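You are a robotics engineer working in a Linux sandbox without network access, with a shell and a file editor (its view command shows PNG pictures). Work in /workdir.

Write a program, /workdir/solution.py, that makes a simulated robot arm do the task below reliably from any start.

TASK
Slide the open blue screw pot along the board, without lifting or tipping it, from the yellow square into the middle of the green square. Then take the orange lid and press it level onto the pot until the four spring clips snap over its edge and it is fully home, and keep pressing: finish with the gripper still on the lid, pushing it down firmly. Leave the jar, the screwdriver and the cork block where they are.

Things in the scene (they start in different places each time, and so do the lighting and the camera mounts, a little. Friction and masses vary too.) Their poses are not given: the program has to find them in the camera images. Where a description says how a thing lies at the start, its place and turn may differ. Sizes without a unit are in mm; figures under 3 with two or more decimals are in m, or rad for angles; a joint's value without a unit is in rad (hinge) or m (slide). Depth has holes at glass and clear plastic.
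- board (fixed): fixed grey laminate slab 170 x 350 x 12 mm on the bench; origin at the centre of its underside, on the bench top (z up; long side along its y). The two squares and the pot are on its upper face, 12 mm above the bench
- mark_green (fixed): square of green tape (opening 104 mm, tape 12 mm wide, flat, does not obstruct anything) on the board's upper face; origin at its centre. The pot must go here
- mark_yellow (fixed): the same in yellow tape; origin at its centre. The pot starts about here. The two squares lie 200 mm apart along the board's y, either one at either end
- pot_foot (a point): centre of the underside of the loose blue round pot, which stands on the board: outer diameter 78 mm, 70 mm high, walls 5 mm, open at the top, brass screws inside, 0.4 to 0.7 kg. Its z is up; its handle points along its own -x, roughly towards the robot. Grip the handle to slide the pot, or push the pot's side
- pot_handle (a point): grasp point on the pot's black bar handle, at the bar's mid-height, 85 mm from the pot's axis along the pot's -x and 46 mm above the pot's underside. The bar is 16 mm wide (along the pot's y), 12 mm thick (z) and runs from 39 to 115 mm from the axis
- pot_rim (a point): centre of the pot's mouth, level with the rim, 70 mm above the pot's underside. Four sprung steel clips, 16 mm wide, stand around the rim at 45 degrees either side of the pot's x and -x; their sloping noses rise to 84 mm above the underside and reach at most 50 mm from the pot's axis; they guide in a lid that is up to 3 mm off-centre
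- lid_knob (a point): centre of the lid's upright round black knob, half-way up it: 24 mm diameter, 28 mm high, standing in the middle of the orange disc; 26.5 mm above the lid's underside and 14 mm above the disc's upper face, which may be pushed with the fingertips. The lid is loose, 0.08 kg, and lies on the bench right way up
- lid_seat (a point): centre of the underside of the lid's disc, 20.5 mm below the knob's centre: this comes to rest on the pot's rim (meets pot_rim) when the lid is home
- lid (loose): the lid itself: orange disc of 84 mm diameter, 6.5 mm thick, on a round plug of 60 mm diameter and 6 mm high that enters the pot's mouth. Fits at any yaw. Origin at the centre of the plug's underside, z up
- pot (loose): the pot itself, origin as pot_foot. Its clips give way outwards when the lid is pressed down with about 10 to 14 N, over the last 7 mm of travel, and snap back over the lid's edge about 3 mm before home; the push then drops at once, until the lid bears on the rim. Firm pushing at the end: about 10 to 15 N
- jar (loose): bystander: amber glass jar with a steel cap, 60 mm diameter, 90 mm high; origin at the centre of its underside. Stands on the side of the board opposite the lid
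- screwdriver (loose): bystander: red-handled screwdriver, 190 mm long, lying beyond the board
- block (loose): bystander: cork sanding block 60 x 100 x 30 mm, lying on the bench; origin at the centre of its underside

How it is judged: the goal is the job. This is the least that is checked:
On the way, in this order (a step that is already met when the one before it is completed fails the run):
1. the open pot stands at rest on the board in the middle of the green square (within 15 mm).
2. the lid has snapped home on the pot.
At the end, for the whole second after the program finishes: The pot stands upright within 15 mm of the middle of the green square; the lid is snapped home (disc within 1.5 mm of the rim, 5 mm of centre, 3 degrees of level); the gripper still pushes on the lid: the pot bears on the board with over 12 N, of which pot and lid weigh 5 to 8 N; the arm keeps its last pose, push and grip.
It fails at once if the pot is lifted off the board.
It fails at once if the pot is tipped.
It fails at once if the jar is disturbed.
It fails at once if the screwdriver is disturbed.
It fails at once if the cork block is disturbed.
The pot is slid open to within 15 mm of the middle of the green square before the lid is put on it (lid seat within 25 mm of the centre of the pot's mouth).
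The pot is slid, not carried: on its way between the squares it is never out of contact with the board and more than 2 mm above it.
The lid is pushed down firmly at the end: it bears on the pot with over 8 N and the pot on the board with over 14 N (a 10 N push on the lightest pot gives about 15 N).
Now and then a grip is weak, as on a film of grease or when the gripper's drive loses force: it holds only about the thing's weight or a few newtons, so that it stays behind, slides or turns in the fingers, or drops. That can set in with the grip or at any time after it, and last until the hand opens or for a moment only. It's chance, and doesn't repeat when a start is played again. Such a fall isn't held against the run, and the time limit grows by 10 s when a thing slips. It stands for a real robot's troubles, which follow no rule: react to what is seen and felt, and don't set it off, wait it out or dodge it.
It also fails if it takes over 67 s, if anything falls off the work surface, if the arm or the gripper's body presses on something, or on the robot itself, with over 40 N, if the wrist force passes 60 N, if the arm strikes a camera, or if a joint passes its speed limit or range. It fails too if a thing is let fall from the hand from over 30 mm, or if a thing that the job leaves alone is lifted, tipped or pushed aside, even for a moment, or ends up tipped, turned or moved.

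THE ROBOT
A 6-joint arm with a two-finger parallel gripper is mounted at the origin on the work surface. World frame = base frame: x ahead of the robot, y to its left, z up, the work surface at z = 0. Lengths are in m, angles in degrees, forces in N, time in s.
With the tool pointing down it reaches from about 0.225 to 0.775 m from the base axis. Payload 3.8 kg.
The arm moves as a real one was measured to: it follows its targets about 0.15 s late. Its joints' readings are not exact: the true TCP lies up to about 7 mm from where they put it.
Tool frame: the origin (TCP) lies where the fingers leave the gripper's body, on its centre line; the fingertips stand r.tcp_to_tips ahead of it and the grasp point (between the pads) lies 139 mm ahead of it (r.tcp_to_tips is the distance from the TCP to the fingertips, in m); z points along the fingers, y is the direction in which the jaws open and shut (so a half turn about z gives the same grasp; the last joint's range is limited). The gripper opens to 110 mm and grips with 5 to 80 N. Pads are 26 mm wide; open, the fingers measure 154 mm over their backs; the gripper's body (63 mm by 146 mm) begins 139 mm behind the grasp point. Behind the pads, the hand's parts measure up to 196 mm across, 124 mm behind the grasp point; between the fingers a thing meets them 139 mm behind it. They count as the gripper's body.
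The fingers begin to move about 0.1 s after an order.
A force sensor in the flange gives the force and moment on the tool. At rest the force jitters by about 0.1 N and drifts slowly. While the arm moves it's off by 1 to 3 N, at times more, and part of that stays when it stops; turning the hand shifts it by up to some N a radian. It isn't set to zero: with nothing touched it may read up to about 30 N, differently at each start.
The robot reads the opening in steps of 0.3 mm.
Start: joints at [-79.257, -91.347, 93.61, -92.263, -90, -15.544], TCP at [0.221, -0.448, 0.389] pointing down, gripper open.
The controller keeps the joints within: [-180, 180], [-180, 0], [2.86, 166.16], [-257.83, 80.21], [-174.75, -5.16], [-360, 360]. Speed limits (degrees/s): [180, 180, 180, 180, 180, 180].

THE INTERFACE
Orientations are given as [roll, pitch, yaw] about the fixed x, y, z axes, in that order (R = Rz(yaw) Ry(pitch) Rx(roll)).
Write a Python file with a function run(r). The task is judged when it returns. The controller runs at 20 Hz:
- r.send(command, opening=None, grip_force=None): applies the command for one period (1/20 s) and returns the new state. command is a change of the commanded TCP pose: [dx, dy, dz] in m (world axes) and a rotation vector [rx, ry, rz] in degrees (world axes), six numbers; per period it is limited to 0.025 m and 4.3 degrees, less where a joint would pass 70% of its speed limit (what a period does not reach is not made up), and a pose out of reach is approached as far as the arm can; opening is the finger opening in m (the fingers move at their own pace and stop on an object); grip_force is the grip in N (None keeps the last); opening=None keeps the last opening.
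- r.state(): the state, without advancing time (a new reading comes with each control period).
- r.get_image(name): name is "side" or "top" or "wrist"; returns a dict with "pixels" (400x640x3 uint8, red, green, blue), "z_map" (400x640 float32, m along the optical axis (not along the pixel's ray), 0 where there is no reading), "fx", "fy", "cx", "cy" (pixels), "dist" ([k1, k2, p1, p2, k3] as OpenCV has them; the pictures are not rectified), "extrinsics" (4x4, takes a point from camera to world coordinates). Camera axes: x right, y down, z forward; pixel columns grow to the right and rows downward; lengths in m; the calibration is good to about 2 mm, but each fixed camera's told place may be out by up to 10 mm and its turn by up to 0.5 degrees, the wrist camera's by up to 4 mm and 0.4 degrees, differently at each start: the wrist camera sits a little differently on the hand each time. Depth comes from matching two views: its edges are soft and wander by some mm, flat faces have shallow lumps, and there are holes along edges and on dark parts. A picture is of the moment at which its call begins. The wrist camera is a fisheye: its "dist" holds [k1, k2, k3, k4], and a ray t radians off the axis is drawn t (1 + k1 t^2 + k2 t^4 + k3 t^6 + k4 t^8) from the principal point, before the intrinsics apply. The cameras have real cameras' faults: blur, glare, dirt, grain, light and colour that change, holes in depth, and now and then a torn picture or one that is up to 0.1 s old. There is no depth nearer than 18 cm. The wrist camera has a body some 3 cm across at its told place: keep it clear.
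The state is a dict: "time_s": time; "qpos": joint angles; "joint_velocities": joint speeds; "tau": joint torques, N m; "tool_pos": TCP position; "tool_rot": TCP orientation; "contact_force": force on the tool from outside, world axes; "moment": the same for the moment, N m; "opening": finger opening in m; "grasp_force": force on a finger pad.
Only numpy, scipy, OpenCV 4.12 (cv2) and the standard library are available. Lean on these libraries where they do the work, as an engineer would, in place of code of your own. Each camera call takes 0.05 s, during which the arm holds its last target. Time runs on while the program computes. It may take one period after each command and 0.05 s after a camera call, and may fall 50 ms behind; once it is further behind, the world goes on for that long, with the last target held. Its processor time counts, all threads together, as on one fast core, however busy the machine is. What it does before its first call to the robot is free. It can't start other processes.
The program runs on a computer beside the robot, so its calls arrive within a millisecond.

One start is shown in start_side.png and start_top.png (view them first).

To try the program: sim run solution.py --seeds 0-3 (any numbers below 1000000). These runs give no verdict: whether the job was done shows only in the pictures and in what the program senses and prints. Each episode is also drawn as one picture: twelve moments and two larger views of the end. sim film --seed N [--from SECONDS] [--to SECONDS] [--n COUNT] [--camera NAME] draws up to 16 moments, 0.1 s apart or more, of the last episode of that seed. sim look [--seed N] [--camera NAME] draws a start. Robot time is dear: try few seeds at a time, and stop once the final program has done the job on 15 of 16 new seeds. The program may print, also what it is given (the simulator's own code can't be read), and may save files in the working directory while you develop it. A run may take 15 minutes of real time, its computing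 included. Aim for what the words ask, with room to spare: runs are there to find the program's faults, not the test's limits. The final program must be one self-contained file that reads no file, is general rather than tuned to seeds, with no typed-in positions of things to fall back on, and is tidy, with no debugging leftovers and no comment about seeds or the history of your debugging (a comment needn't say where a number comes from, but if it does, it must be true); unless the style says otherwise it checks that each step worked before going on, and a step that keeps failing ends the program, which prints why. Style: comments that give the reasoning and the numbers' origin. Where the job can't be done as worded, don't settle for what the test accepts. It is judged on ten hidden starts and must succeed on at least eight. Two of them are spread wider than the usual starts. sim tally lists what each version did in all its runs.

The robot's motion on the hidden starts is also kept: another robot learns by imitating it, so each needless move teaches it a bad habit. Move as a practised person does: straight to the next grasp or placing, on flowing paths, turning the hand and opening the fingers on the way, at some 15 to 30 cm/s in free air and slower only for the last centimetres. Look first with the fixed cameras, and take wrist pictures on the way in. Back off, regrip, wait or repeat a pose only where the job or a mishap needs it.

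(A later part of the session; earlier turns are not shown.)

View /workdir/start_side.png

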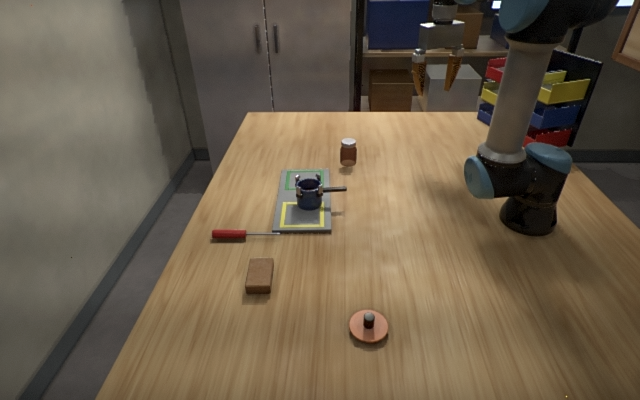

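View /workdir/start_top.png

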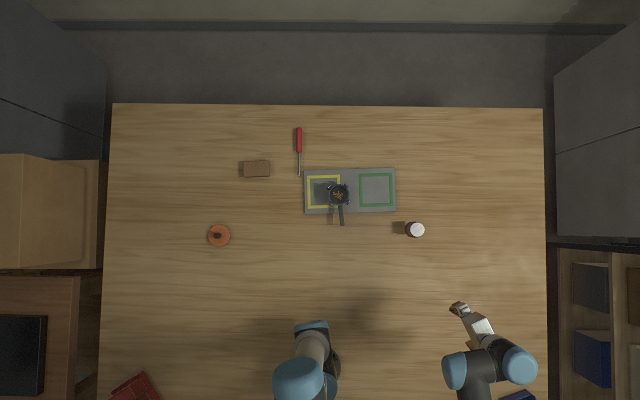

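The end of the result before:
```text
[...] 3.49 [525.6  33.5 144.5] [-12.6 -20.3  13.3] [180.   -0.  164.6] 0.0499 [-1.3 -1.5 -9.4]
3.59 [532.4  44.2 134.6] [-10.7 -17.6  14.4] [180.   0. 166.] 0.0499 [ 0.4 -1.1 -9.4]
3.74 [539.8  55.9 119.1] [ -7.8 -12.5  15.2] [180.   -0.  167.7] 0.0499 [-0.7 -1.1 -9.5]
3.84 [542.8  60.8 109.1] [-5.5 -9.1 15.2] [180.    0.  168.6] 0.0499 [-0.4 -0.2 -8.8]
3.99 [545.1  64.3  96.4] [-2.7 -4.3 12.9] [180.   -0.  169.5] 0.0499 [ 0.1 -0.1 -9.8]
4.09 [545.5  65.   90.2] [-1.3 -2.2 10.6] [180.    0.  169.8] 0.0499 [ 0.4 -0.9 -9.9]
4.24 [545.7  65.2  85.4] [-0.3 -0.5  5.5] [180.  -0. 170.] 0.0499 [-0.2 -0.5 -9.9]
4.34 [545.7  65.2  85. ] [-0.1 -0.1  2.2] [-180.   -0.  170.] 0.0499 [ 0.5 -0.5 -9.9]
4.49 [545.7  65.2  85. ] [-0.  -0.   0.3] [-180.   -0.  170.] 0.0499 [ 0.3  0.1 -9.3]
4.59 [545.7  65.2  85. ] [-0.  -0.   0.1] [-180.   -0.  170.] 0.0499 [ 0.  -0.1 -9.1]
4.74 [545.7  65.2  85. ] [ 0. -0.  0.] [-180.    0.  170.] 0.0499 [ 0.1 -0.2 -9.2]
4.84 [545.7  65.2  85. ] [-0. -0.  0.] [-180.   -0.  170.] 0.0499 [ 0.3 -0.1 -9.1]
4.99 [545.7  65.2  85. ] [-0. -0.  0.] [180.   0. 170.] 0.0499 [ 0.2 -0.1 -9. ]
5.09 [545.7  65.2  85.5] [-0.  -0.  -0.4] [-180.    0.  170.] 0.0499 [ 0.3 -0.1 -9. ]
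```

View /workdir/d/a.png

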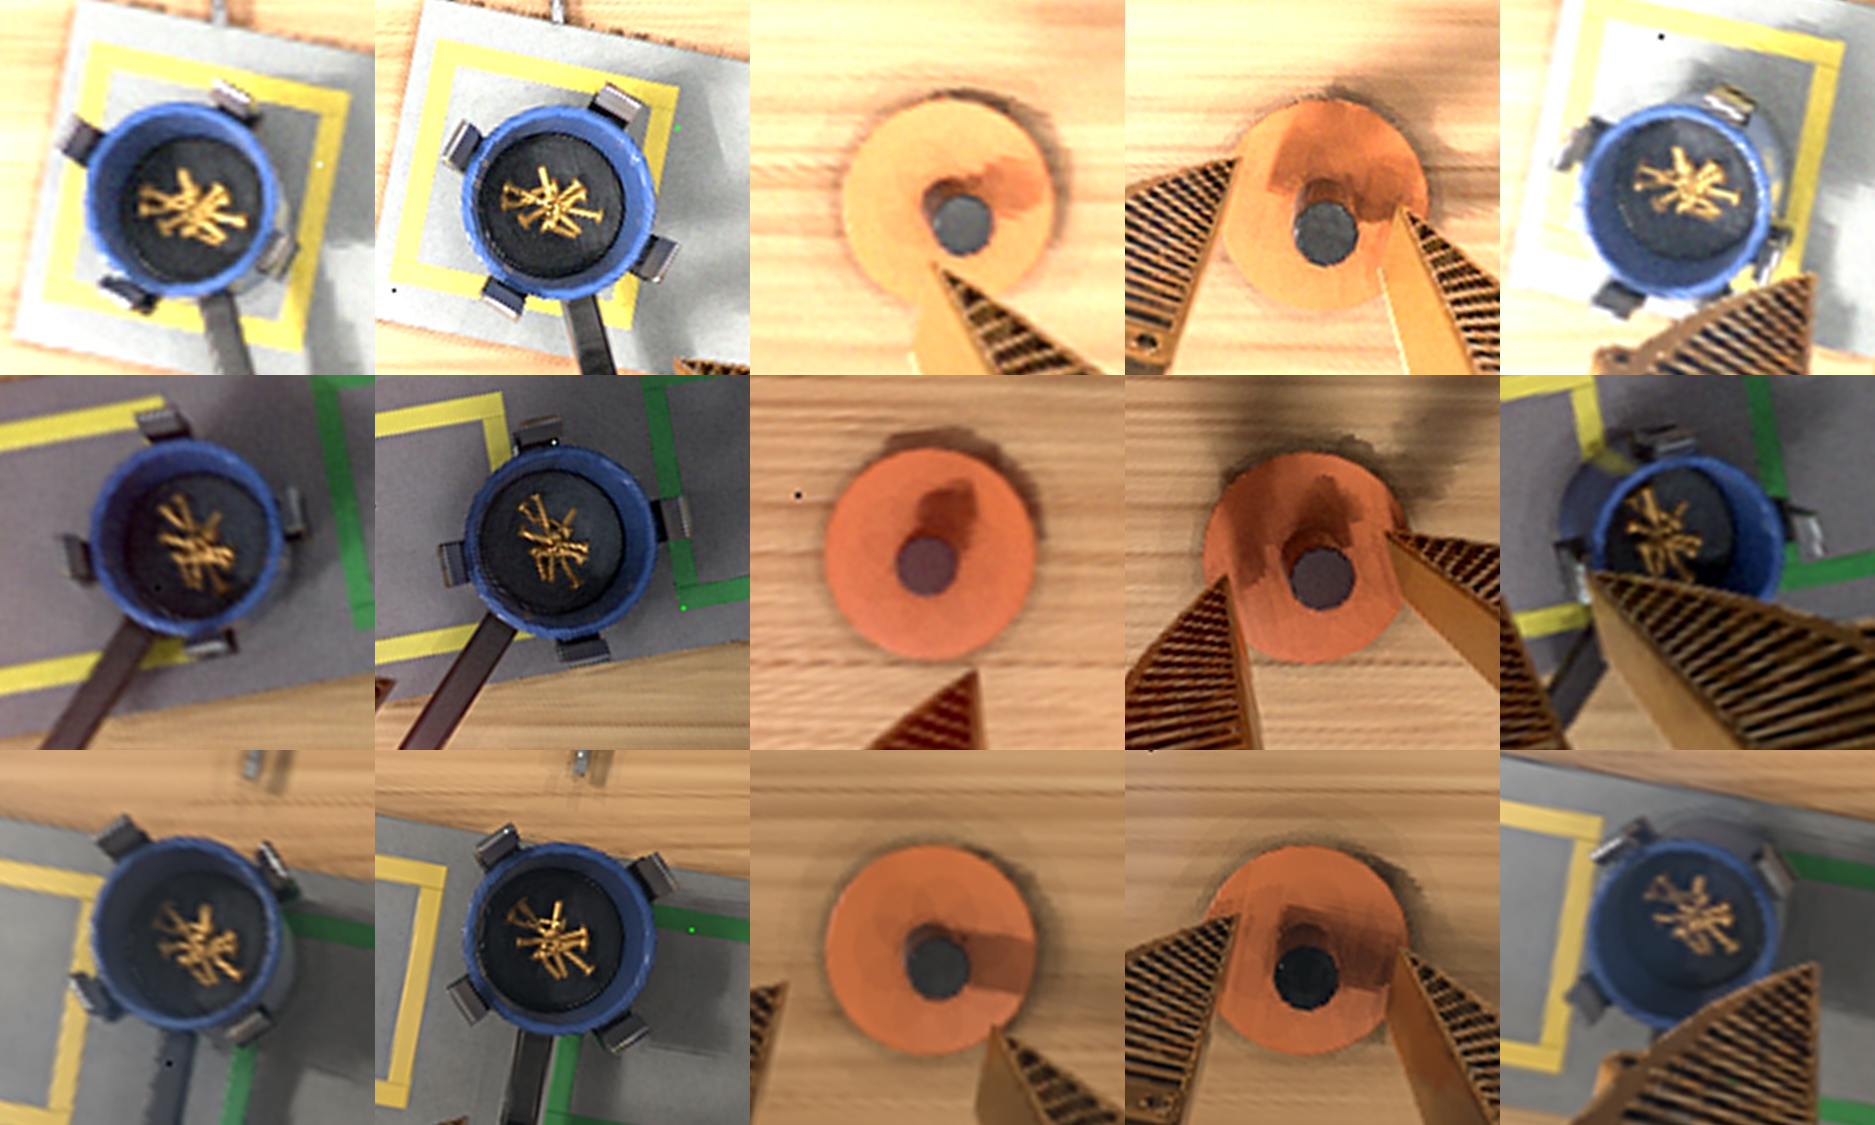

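```bash
cd /workdir; cat > head.py <<'E'
"""Slide the screw pot onto the green square, then press its lid home.

The top camera finds everything to within a centimetre or two. The wrist camera
refines that on the way in. The pot and the lid are both measured with the wrist
camera at one and the same hand yaw, so the camera's mounting error and most of
the arm's error drop out of their difference, which is all that the fit needs.

Lengths are in m, angles in rad, forces in N. A hand pose is [x, y, z, yaw] of
the point between the fingertips, with the fingers pointing down.
"""
from dataclasses import dataclass

import cv2
import numpy as np
from scipy.optimize import least_squares
from scipy.spatial.transform import Rotation

cv2.setNumThreads(1)

# Sizes from the task's description; heights are above the bench.
BOARD_Z = 0.012
BOARD_HALF = np.array([0.175, 0.085])
SQUARE_SPACING = 0.200
TAPE_MID = 0.058                 # half the 104 mm opening and half the 12 mm tape
POT_RADIUS = 0.039
RIM_Z = BOARD_Z + 0.070
HANDLE_TOP = BOARD_Z + 0.052
HANDLE_REACH = 0.085
HANDLE_WIDTH = 0.016
LID_RADIUS = 0.042
DISC_TOP = 0.0125                # 6 mm plug and 6.5 mm disc
KNOB_WIDTH = 0.024
HOME_Z = RIM_Z + 0.0065          # the disc's upper face once the lid is home
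JAR_TOP = 0.090
PERIOD = 0.05


class Failed(Exception):
    """A step that cannot be done; the text says why."""


# ---------------------------------------------------------------- geometry

def heading(angle):
    return np.stack([np.cos(angle), np.sin(angle)], -1)


def turn(angle):
    """Plane rotation: turn(a) @ v goes into the world, v @ turn(a) out of it."""
    return np.array([[np.cos(angle), -np.sin(angle)], [np.sin(angle), np.cos(angle)]])


def length(v):
    return np.linalg.norm(v, axis=-1)


def grid(half, step):
    """Coordinates [row, column, xy] of a square raster centred on zero."""
    n = round(half / step)
    ticks = np.arange(-n, n + 1) * step
    return np.dstack(np.meshgrid(ticks, ticks, indexing="ij"))


@dataclass
class Board:
    green: np.ndarray            # centre of the green square
    along: float                 # direction from the green square to the yellow

    def outside(self, xy):
        """How far points lie beyond the board's edge (negative on the board)."""
        centre = self.green + SQUARE_SPACING / 2 * heading(self.along)
        return (abs((xy - centre) @ turn(self.along)) - BOARD_HALF).max(-1)


# ---------------------------------------------------------------- pictures

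class View:
    """One camera picture, read at world points of known height."""

    rays = {}

    def __init__(self, name, shot):
        self.name = name
        self.rgb, self.depth = shot["pixels"], shot["z_map"]
        self.K = np.array([[shot["fx"], 0, shot["cx"]], [0, shot["fy"], shot["cy"]], [0, 0, 1]])
        self.dist = np.asarray(shot["dist"], float)
        self.R, self.pos = shot["extrinsics"][:3, :3].copy(), shot["extrinsics"][:3, 3].copy()
        self.bench_z = 0.0

    def cloud(self, stride):
        """World points of every stride-th pixel, NaN where there is no depth."""
        z = self.depth[::stride, ::stride]
        if (self.name, stride) not in self.rays:
            uv = np.indices(z.shape)[::-1].reshape(2, -1).T[:, None] * float(stride)
            undistort = cv2.fisheye.undistortPoints if self.name == "wrist" else cv2.undistortPoints
            xy = undistort(np.ascontiguousarray(uv), self.K, self.dist).reshape(*z.shape, 2)
            self.rays[self.name, stride] = np.dstack([xy, np.ones(z.shape)])
        return (self.rays[self.name, stride] * np.where(z > 0, z, np.nan)[..., None]) @ self.R.T + self.pos

    def level(self, radius, board=None):
        """Correct the camera's told height and tilt so that the bench lies at z = 0."""
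        p = self.cloud(5).reshape(-1, 3)
        p = p[(length(p[:, :2] - self.pos[:2]) < radius) & (abs(p[:, 2]) < 0.035)]
        if board is not None:
            outside = board.outside(p[:, :2])
            p[:, 2] -= BOARD_Z * (outside < 0)
            p = p[abs(outside) > 0.025]
        if len(p) < 200:
            return False
        A = np.c_[p[:, :2] - self.pos[:2], np.ones(len(p))]
        keep = np.ones(len(p), bool)
        for _ in range(5):
            plane = np.linalg.lstsq(A[keep], p[keep, 2], rcond=None)[0]
            miss = p[:, 2] - A @ plane
            keep = abs(miss) < 2.5 * miss[keep].std()
        self.R = Rotation.from_rotvec([-plane[1], plane[0], 0]).as_matrix() @ self.R
        self.bench_z = plane[2]
        self.pos[2] -= plane[2]
        return True

    def project(self, xy, z):
        """Pixels of world points. OpenCV's own routines also work out a Jacobian,
        which makes them too slow for whole rasters between two control periods."""
        c = (xy - self.pos[:2]) @ self.R[:2] + (z - self.pos[2]) * self.R[2]
        rho = np.hypot(c[..., 0], c[..., 1]) + 1e-9
        if self.name == "wrist":
            t, terms = np.arctan2(rho, c[..., 2]), self.dist
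        else:                    # the tangential terms come to a fraction of a pixel
            t, terms = rho / c[..., 2], self.dist[[0, 1, 4]]
        scale = t * np.polyval(np.r_[terms[::-1], 1], t * t) / rho
        return (c[..., :2] * scale[..., None] * self.K.diagonal()[:2] + self.K[:2, 2]).astype(np.float32)

    def sample(self, image, xy, z):
        return cv2.remap(image, self.project(xy, z), None, cv2.INTER_LINEAR, borderMode=cv2.BORDER_REPLICATE)

    def lab(self, xy, z):
        return cv2.cvtColor(self.sample(self.rgb, xy, z).astype(np.float32) / 255, cv2.COLOR_RGB2Lab)

    def heights(self, stride=1):
        return self.cloud(stride)[..., 2].astype(np.float32)


# Colours are taken from Lab and only ever compared with their surroundings,
# because exposure and white balance differ from start to start.

def redness(lab):
    return lab[..., 1].copy()


def blueness(lab):
    return -lab[..., 2]


def greenness(lab):
    # The floor keeps the reddish bench from making the grey board look green.
    return np.maximum(-lab[..., 1], -5)


def contrast(image, inside, outside):
    """At every pixel, the mean under one mask less the mean under another."""
    kernel = inside / inside.sum() - outside / outside.sum()
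    return cv2.filter2D(image, -1, kernel.astype(np.float32), borderType=cv2.BORDER_REPLICATE)


def best(score, xy):
    """Place and value of the highest score."""
    i = np.unravel_index(np.argmax(score), score.shape)
    return xy[i], score[i]


def tape_score(image, step, yaw):
    """How much a taped square stands out from the strips on either side of its tape."""
    off = abs(abs(grid(0.11, step) @ turn(yaw)).max(-1) - TAPE_MID)
    return contrast(image, off < 0.005, abs(off - 0.013) < 0.004)


def lid_score(view, xy, step, z):
    """How much redder than its surroundings a lid-sized disc is in the two weakest of
    six sectors: the screwdriver's handle is redder, but not all the way round."""
    p = grid(0.065, step)
    d, sector = length(p), np.round(np.arctan2(p[..., 1], p[..., 0]) * 3 / np.pi) % 6
    disc, around = (d > 0.024) & (d < 0.039), (d > 0.047) & (d < 0.062)
    red = redness(view.lab(xy, z))
    parts = [contrast(red, disc & (sector == k), around & (sector == k)) for k in range(6)]
    return np.sort(parts, axis=0)[:2].mean(0)


def find_circle(view, guess, z, radius, colour, search, facing=0.0, spread=np.pi):
    """Centre of a level disc that has more of a colour than its surroundings, or None.
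    Only the edge within `spread` of the direction `facing` is used."""
    step = 0.002
    p = grid(radius + 0.006, step)
    off = length(p) - radius
    arc = p @ heading(facing) >= np.cos(spread) * length(p) - 1e-9
    xy = grid(radius + search + 0.006, step)
    score = contrast(colour(view.lab(guess + xy, z)),
                     arc & (off < 0) & (off > -0.005), arc & (off > 0) & (off < 0.005))
    centre = guess + best(np.where(length(xy) <= search, score, -np.inf), xy)[0]

    # The steepest fall of the colour along each of 72 spokes gives an edge point.
    spokes = heading(facing + np.linspace(-spread, spread, 72, endpoint=False) + spread / 72)
    radii = radius + np.arange(-0.006, 0.00601, 0.00025)
    profile = colour(view.lab(centre + spokes[:, None] * radii[:, None], z))
    fall = -np.gradient(cv2.GaussianBlur(profile, (0, 0), sigmaX=3, sigmaY=0.5), axis=1)
    strength = fall.max(1)
    sharp = strength > max(0.4 * np.percentile(strength, 75), 0.15)
    if sharp.sum() < 30:
        return None
    edge = (centre + spokes * radii[fall.argmax(1), None])[sharp]
    fit = least_squares(lambda c: 1000 * (length(edge - c / 1000) - radius), centre * 1000,
                        loss="cauchy", f_scale=0.8, xtol=1e-5)
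    if DEBUG is not None: DEBUG.append((int(sharp.sum()), int((abs(fit.fun) < 1.3).sum()), round(float(np.median(fit.fun)),2), round(float(np.median(strength)),2)))
    return fit.x / 1000 if (abs(fit.fun) < 1.3).sum() >= 32 else None
DEBUG=None


def find_handle(view, pot, guess):
    """The pot's yaw: the direction in which both long edges of its handle show best."""
    yaws = guess + np.radians(np.arange(-25, 25.1, 0.5))
    out, across = -heading(yaws)[:, None], heading(yaws + np.pi / 2)[:, None]
    axis = pot + out * np.arange(0.052, 0.110, 0.002)[:, None]
    edges = []
    for side in (-1, 1):
        inner, outer = (view.lab(axis + side * across * (HANDLE_WIDTH / 2 + d), HANDLE_TOP)
                        for d in (-0.002, 0.002))
        edges.append(np.sqrt(np.maximum(outer[..., 0] - inner[..., 0], 0)).mean(1))
    score = np.convolve(np.minimum(*edges), np.hanning(7), "same")
    return yaws[np.argmax(score)]


def find_green(view, board):
    """Centre of the green square near where it is thought to be, or None."""
    step = 0.002
    xy = grid(0.11, step)
    score = tape_score(greenness(view.lab(board.green + xy, BOARD_Z)), step, board.along)
    shift, value = best(np.where(length(xy) < 0.03, score, -np.inf), xy)
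    if DEBUG is not None: DEBUG.append(round(float(value),1))
    return board.green + shift if value > 6 else None

E
cat > t4.py <<'E'
import pickle,glob,sys,time
import head
from head import *
np.set_printoptions(precision=1,suppress=True,linewidth=170)
f=lambda x:None if x is None else x*1000
for n in('03781','00916','00286'):
    W=pickle.load(open(f'd/w{n}.pkl','rb'));S=W['S'];B=Board(S['green'],S['along'])
    I=[pickle.load(open(f,'rb')) for f in sorted(glob.glob(f'd/i{n}_*'))]
    print(n,S['pot'],np.degrees(S['yaw']))
    for tag,s,im in I:
        t=time.process_time()
        v=View('wrist',im);v.level(.3,B);head.DEBUG=[]
        o=[tag,v.pos*1000,round(v.bench_z*1000,1)]
        if length(v.pos[:2]-S['pot'])<.2:
            p=find_circle(v,S['pot'],RIM_Z,POT_RADIUS,blueness,.03)
            o+=['pot',f(p),p is not None and np.degrees(find_handle(v,p,S['yaw'])).round(1),'G',f(find_green(v,B))]
        if length(v.pos[:2]-S['lid'])<.2:
            o+=['lid',f(find_circle(v,S['lid'],DISC_TOP,LID_RADIUS,redness,.03))]
        if len(o)>3: print(*o,head.DEBUG,int(1000*(time.process_time()-t)))
E
python3 t4.py
```

```text
03781 [0.6 0. ] 14.0
pot [ 331.9 -428.7  445.5] 4.0 lid None [(48, 30, -0.06, 0.84)] 96
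pot [ 364.7 -381.4  443.2] 4.2 lid None [(45, 27, 0.26, 0.81)] 5
pot [ 401.1 -326.3  439.8] 4.1 lid None [(45, 27, 0.49, 0.71)] 5
pot [ 439.1 -265.9  434.8] 4.1 lid None [(46, 27, 0.39, 0.69)] 5
pot [ 476.7 -203.   427.6] 4.1 lid None [(63, 23, 0.39, 0.33)] 6
pot [ 512.4 -140.2  417.8] 4.0 lid None [(53, 20, -1.13, 0.4)] 5
pot [544.7 -80.6 404.5] 4.0 pot [621.6  35.3] 17.0 G [ 596. -154.] [(69, 49, -0.51, 2.96), 44.2] 10
pot [572.2 -27.6 387.2] 4.0 pot [621.5  35.6] 16.5 G [ 594. -154.] [(69, 59, -0.39, 3.14), 42.7] 10
pot [593.6  15.2 365. ] 4.0 pot [621.8  34.7] 16.0 G [ 594. -154.] [(71, 68, -0.69, 3.56), 42.3] 10
pot [607.2  43.  338.9] 3.9 pot [621.2  35.3] 15.5 G [ 594. -154.] [(69, 58, -0.56, 4.11), 42.1] 10
pot [612.5  54.2 315.2] 3.9 pot [621.3  35.3] 14.0 G [ 594. -154.] [(69, 62, -0.65, 4.38), 42.9] 10
pot [613.4  56.1 303.2] 4.0 pot [621.6  35.1] 15.0 G [ 594. -154.] [(70, 67, -0.7, 4.55), 43.3] 10
pot [613.4  56.2 301.8] 4.0 pot [621.5  35.2] 15.0 G [ 594. -154.] [(70, 65, -0.7, 4.88), 43.7] 11
pot [613.4  56.2 301.7] 4.0 pot [621.5  35.3] 15.0 G [ 594. -154.] [(71, 66, -0.74, 4.79), 43.7] 9
lid [613.4  56.1 303.3] 4.0 pot [621.5  35.2] 15.0 G [ 594. -154.] [(72, 69, -0.71, 4.56), 43.7] 10
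lid [613.3  52.5 318.7] 4.0 pot [621.5  35. ] 15.0 G [ 594. -154.] [(68, 63, -0.67, 4.41), 43.0] 10
lid [612.3  30.9 345.4] 4.0 pot [621.4  34.7] 15.5 G [ 594. -154.] [(70, 60, -0.69, 3.82), 41.9] 9
lid [609.8 -14.4 368. ] 4.0 pot [622.1  34.4] 16.0 G [ 594. -156.] [(69, 62, -0.66, 3.43), 42.5] 10
lid [605.9 -75.7 379.8] 4.1 pot [622.4  33.8] 17.0 G [ 594. -156.] [(69, 54, -0.6, 3.15), 43.3] 10
lid [ 600.9 -144.2  379.9] 4.1 pot [622.7  32.1] 18.0 G [ 596. -156.] [(68, 49, -0.83, 2.55), 44.4] 9
lid [ 595.1 -212.5  367.6] 4.0 lid None [(60, 20, -1.4, 0.64)] 6
lid [ 589.5 -271.7  342.4] 4.1 lid None [(62, 25, -0.09, 0.68)] 5
lid [ 585.3 -312.1  307.4] 3.9 lid None [(51, 25, -0.31, 0.5)] 5
lid [ 583.3 -329.8  272.7] 3.8 lid None [(55, 20, 1.56, 0.87)] 8
lid [ 582.8 -333.5  251.3] 3.9 lid None [(48, 17, 2.56, 0.81)] 5
lid [ 582.8 -333.8  247. ] 3.9 lid None [(56, 31, 0.22, 0.92)] 4
lid [ 582.8 -333.8  246.9] 3.9 lid None [(45, 28, 0.35, 0.81)] 5
place [ 582.8 -333.7  248.3] 3.9 lid None [(43, 18, 0.39, 0.72)] 5
place [ 583.4 -332.3  263.5] 4.0 lid None [(54, 21, 0.34, 0.8)] 5
place [ 587. -322.  294.] 4.0 lid None [(54, 26, -0.23, 0.67)] 5
place [ 596.7 -293.9  329. ] 4.1 lid None [(52, 25, -0.04, 0.72)] 5
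place [ 612.1 -248.7  357.8] 4.2 lid None [(49, 23, 0.46, 0.66)] 5
place [ 630.8 -193.4  377. ] 4.3 lid None [(53, 17, -0.67, 0.66)] 4
place [ 650.8 -134.4  386.9] 4.3 pot [625.1  34. ] 18.0 G [ 596. -152.] [(69, 38, -0.66, 2.08), 44.6] 10
place [670.2 -76.9 388.6] 4.3 pot [621.6  36.5] 17.5 G [ 594. -152.] [(68, 50, -0.37, 2.73), 45.5] 9
place [687.3 -26.1 382.7] 4.3 pot [621.2  37.4] 16.0 G [ 594. -152.] [(71, 60, -0.44, 2.93), 45.6] 9
place [700.3  12.9 369.5] 4.3 pot [620.4  37.5] 16.5 G [ 594. -152.] [(60, 42, -0.4, 3.08), 45.8] 9
place [707.   33.1 351.5] 4.3 pot [620.1  37.7] -9.5 G [ 592. -152.] [(57, 45, -0.44, 3.23), 46.8] 10
place [708.1  36.6 342. ] 4.4 pot [620.3  38. ] 37.5 G [ 594. -152.] [(52, 42, -0.21, 3.3), 47.3] 10
place [708.2  36.7 341.4] 4.4 pot [620.3  38.1] 37.5 G [ 594. -152.] [(49, 41, -0.31, 3.06), 47.3] 10
place [708.2  36.7 341.4] 4.4 pot [620.2  38.1] 38.0 G [ 592. -152.] [(48, 40, -0.36, 2.98), 47.3] 9
00916 [ 0.6 -0. ] -34.0
pot [ 452.7 -211.9  423.7] 2.1 pot [562.6 -51.1] -31.0 G [ 602. -172.] [(66, 58, -0.35, 1.71), 34.0] 10
pot [ 485.4 -155.4  410.5] 2.0 pot [562.  -50.3] -31.5 G [ 602. -172.] [(72, 67, -0.16, 1.85), 32.7] 9
pot [ 514.7 -104.2  392.7] 2.0 pot [561.5 -49.7] -32.0 G [ 600. -172.] [(72, 72, -0.36, 1.96), 31.1] 9
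pot [538.3 -62.4 369.3] 2.1 pot [561.  -49.4] -33.0 G [ 600. -172.] [(72, 70, -0.48, 1.99), 29.7] 9
pot [553.4 -35.4 341.5] 2.1 pot [560.7 -49.3] -33.0 G [ 600. -172.] [(69, 69, -0.54, 2.16), 29.6] 9
pot [559.2 -24.9 316.6] 2.2 pot [560.6 -49.4] -33.5 G [ 600. -172.] [(72, 71, -0.56, 2.3), 28.4] 9
pot [560.1 -23.2 304.7] 2.3 pot [560.6 -49.5] -33.5 G [ 600. -172.] [(70, 70, -0.52, 2.37), 28.4] 9
pot [560.1 -23.1 303.4] 2.3 pot [560.6 -49.3] -33.5 G [ 600. -172.] [(71, 71, -0.54, 2.41), 28.5] 9
pot [560.1 -23.1 303.4] 2.3 pot [560.6 -49.4] -33.5 G [ 600. -172.] [(71, 71, -0.57, 2.44), 28.4] 9
lid [560.1 -23.  304.9] 2.3 pot [560.6 -49.5] -33.5 G [ 600. -172.] [(71, 71, -0.49, 2.51), 28.3] 9
lid [561.4 -19.2 320.5] 2.3 pot [560.6 -49.3] -33.5 G [ 600. -172.] [(72, 72, -0.41, 2.34), 28.8] 9
lid [568.1   3.4 347.4] 2.2 pot [560.4 -48.8] -33.5 G [ 600. -172.] [(72, 70, -0.33, 1.92), 29.6] 9
lid [581.4  50.8 370.3] 2.1 pot [559.3 -48.1] -34.0 G [ 598. -170.] [(68, 68, -0.16, 1.84), 29.6] 10
lid [598. 115. 382.] 2.2 pot [558.5 -48.2] -35.0 G [ 598. -172.] [(71, 61, 0.1, 1.56), 26.8] 9
lid [614.6 186.2 381.7] 2.2 lid [588.1 332.9] [(72, 70, -0.01, 1.13)] 5
lid [629.2 256.5 368.5] 2.3 lid [586.9 332.9] [(72, 72, 0.22, 1.15)] 4
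lid [640.3 316.1 342.1] 2.5 lid [586.  332.5] [(72, 72, 0.09, 1.32)] 4
lid [646.9 355.4 306.1] 2.5 lid [585.5 332.3] [(68, 68, 0.13, 1.54)] 5
lid [649.2 370.2 277.4] 2.5 lid [585.2 332.3] [(67, 67, -0.01, 1.73)] 4
lid [649.9 375.  251.6] 2.8 lid [585.1 332.4] [(58, 58, -0.03, 1.81)] 5
lid [649.9 375.2 248. ] 2.8 lid [585.2 332.4] [(58, 58, -0.06, 1.82)] 5
lid [649.9 375.3 248. ] 2.7 lid [585.2 332.5] [(57, 57, -0.03, 1.84)] 5
place [649.9 375.2 249.4] 2.8 lid [585.2 332.4] [(52, 52, -0.06, 1.57)] 5
place [649.8 373.6 265. ] 2.7 lid [584.8 333.7] [(52, 52, -0.0, 1.52)] 5
place [649.1 362.6 296.1] 2.6 lid [585.  333.6] [(64, 62, -0.01, 1.47)] 5
place [646.9 332.6 331.7] 2.5 lid [585.3 333.4] [(72, 72, 0.1, 1.31)] 5
place [643.3 284.6 360.9] 2.3 lid [585.8 333.3] [(72, 72, 0.19, 1.24)] 5
place [638.9 226.  380.1] 2.2 lid [586.5 332.8] [(72, 71, 0.16, 1.12)] 4
place [634.1 163.9 389.6] 2.2 lid [587.2 332.6] [(72, 70, 0.25, 1.05)] 4
place [629.5 104.  390.4] 2.1 pot [556.8 -49.1] -34.5 G [ 596. -172.] [(60, 49, -0.33, 1.57), 28.0] 9
place [626.   60.5 385.3] 2.1 pot [557.4 -49.9] -35.5 G [ 596. -172.] [(60, 50, -0.3, 1.51), 30.1] 9
place [622.3  13.4 368.9] 2.2 pot [558.1 -50.1] -38.5 G [ 596. -172.] [(62, 58, -0.31, 2.06), 29.8] 8
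place [620.8  -3.9 351. ] 2.1 pot [558.1 -50.1] -26.0 G [ 596. -174.] [(64, 58, -0.24, 2.03), 28.7] 8
place [620.6  -6.2 343.9] 2.2 pot [558.2 -50.2] -26.5 G [ 596. -172.] [(64, 56, -0.28, 2.05), 28.2] 9
place [620.6  -6.3 343.4] 2.3 pot [558.3 -50.2] -26.5 G [ 598. -172.] [(63, 55, -0.33, 1.98), 28.3] 8
place [620.6  -6.3 343.5] 2.2 pot [558.2 -50.3] -26.5 G [ 598. -174.] [(63, 55, -0.38, 2.03), 28.2] 9
00286 [0.6 0.1] -10.0
pot [ 524.6 -103.9  414.3] 2.9 pot [628.6  50.4] -9.5 G [582. -22.] [(66, 54, -0.53, 0.78), 20.5] 10
pot [555.9 -48.3 400.8] 2.9 pot [628.2  51.4] -9.5 G [580. -22.] [(67, 59, -0.71, 1.17), 21.9] 10
pot [574.6 -14.4 389.8] 2.8 pot None False G [580. -20.] [(33, 27, -0.32, 1.43), 22.5] 9
pot [604.3  40.2 361.8] 2.8 pot [626.8  53. ] -10.0 G [578. -20.] [(63, 46, -0.15, 1.66), 22.6] 10
pot [617.7  65.4 336.7] 2.7 pot [626.6  52.5] -10.5 G [578. -20.] [(69, 57, -0.67, 1.88), 21.6] 10
pot [622.8  75.2 314.7] 2.6 pot [626.4  52.3] -11.0 G [578. -20.] [(71, 68, -0.72, 2.23), 20.7] 10
pot [623.6  76.7 304.1] 2.7 pot [626.5  52.2] -11.0 G [578. -20.] [(71, 68, -0.8, 2.34), 20.5] 10
pot [623.6  76.8 303. ] 2.7 pot [626.5  52.3] -11.0 G [578. -20.] [(71, 70, -0.74, 2.31), 20.7] 10
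pot [623.6  76.8 303. ] 2.8 pot [626.5  52.2] -11.0 G [578. -20.] [(72, 71, -0.78, 2.31), 20.6] 10
lid [623.6  76.8 303.6] 2.8 pot [626.6  52.3] -11.0 G [578. -20.] [(70, 68, -0.74, 2.34), 20.6] 10
lid [624.7  73.6 319.5] 2.8 pot [627.   52.2] -11.0 G [578. -20.] [(71, 67, -0.63, 2.05), 20.5] 10
lid [630.5  55.  345.6] 2.9 pot [627.4  52.1] -10.5 G [578. -20.] [(67, 60, -0.41, 1.85), 21.1] 10
lid [642.4  16.  368.1] 2.9 pot [627.8  52.2] -11.0 G [580. -20.] [(64, 56, -0.27, 1.56), 20.6] 9
lid [658.6 -36.8 380.7] 2.8 pot [628.5  51.8] -10.5 G [580. -20.] [(68, 56, -0.49, 1.17), 18.8] 10
lid [676.6 -96.1 381.9] 2.9 pot [629.5  51.7] -10.0 G [582. -20.] lid [ 642.4 -279.5] [(69, 58, -0.51, 0.93), 16.2, (72, 72, 0.02, 1.15)] 13
lid [ 688.8 -136.4  376.7] 2.9 pot [630.3  51.3] -9.5 G [582. -20.] lid [ 642.9 -279.6] [(67, 53, -0.6, 0.87), 11.4, (72, 72, -0.02, 1.25)] 13
lid [ 710.9 -209.8  349.6] 2.9 lid [ 644.2 -279.5] [(72, 72, -0.08, 1.31)] 5
lid [ 722.7 -249.2  316.7] 2.9 lid [ 645.2 -279.6] [(71, 71, -0.19, 1.45)] 5
lid [ 728.6 -269.1  281.2] 2.7 lid [ 645.5 -279.6] [(67, 64, -0.24, 1.53)] 5
lid [ 730.1 -274.3  255.9] 2.8 lid [ 645.5 -279.5] [(56, 55, -0.21, 1.57)] 5
lid [ 730.3 -274.8  248.3] 2.8 lid [ 645.6 -279.5] [(56, 55, -0.25, 1.64)] 5
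lid [ 730.3 -274.8  248. ] 2.8 lid [ 645.6 -279.5] [(56, 55, -0.2, 1.62)] 5
lid [ 730.3 -274.8  248. ] 2.8 lid [ 645.6 -279.5] [(56, 55, -0.22, 1.62)] 5
place [ 730.3 -274.8  249.5] 2.8 lid [ 645.6 -279.6] [(47, 47, -0.21, 1.39)] 5
place [ 730.2 -273.2  266.3] 2.8 lid [ 645.2 -280.9] [(49, 49, -0.22, 1.42)] 5
place [ 729.5 -261.6  299.8] 2.9 lid [ 644.8 -280.8] [(55, 55, -0.25, 1.51)] 4
place [ 727.5 -230.1  337.6] 3.0 lid [ 644.3 -280.6] [(68, 66, -0.15, 1.34)] 4
place [ 724.2 -179.7  367.3] 2.9 lid [ 643.4 -280. ] [(72, 72, -0.1, 1.2)] 5
place [ 720.2 -119.6  384.5] 3.0 pot [630.   51.8] -9.5 G [582. -20.] lid [ 642.5 -279.7] [(70, 59, -0.54, 0.84), 11.6, (72, 72, -0.22, 1.14)] 13
place [716.  -58.2 390.1] 3.0 pot [629.   52.6] -10.0 G [580. -20.] [(69, 54, -0.7, 1.14), 13.2] 9
place [712.2  -3.  385.1] 3.0 pot [627.8  53.7] 4.5 G [580. -20.] [(64, 42, -0.49, 1.46), 11.7] 10
place [709.3  38.4 370.5] 2.9 pot [626.8  54. ] -1.5 G [578. -20.] [(67, 50, -0.2, 1.41), 11.9] 10
place [707.9  57.1 351. ] 3.0 pot [626.7  53.7] -34.0 G [578. -20.] [(66, 52, -0.59, 1.63), 13.1] 10
place [707.7  59.6 343.1] 3.1 pot [626.6  53.7] -9.0 G [578. -20.] [(63, 49, -0.71, 1.73), 13.0] 10
place [707.7  59.6 342.7] 3.0 pot [626.7  53.8] -9.0 G [578. -18.] [(64, 50, -0.66, 1.75), 13.0] 10
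place [707.7  59.7 342.7] 3.0 pot [626.6  53.6] -31.0 G [578. -20.] [(63, 50, -0.64, 1.71), 13.0] 10
```

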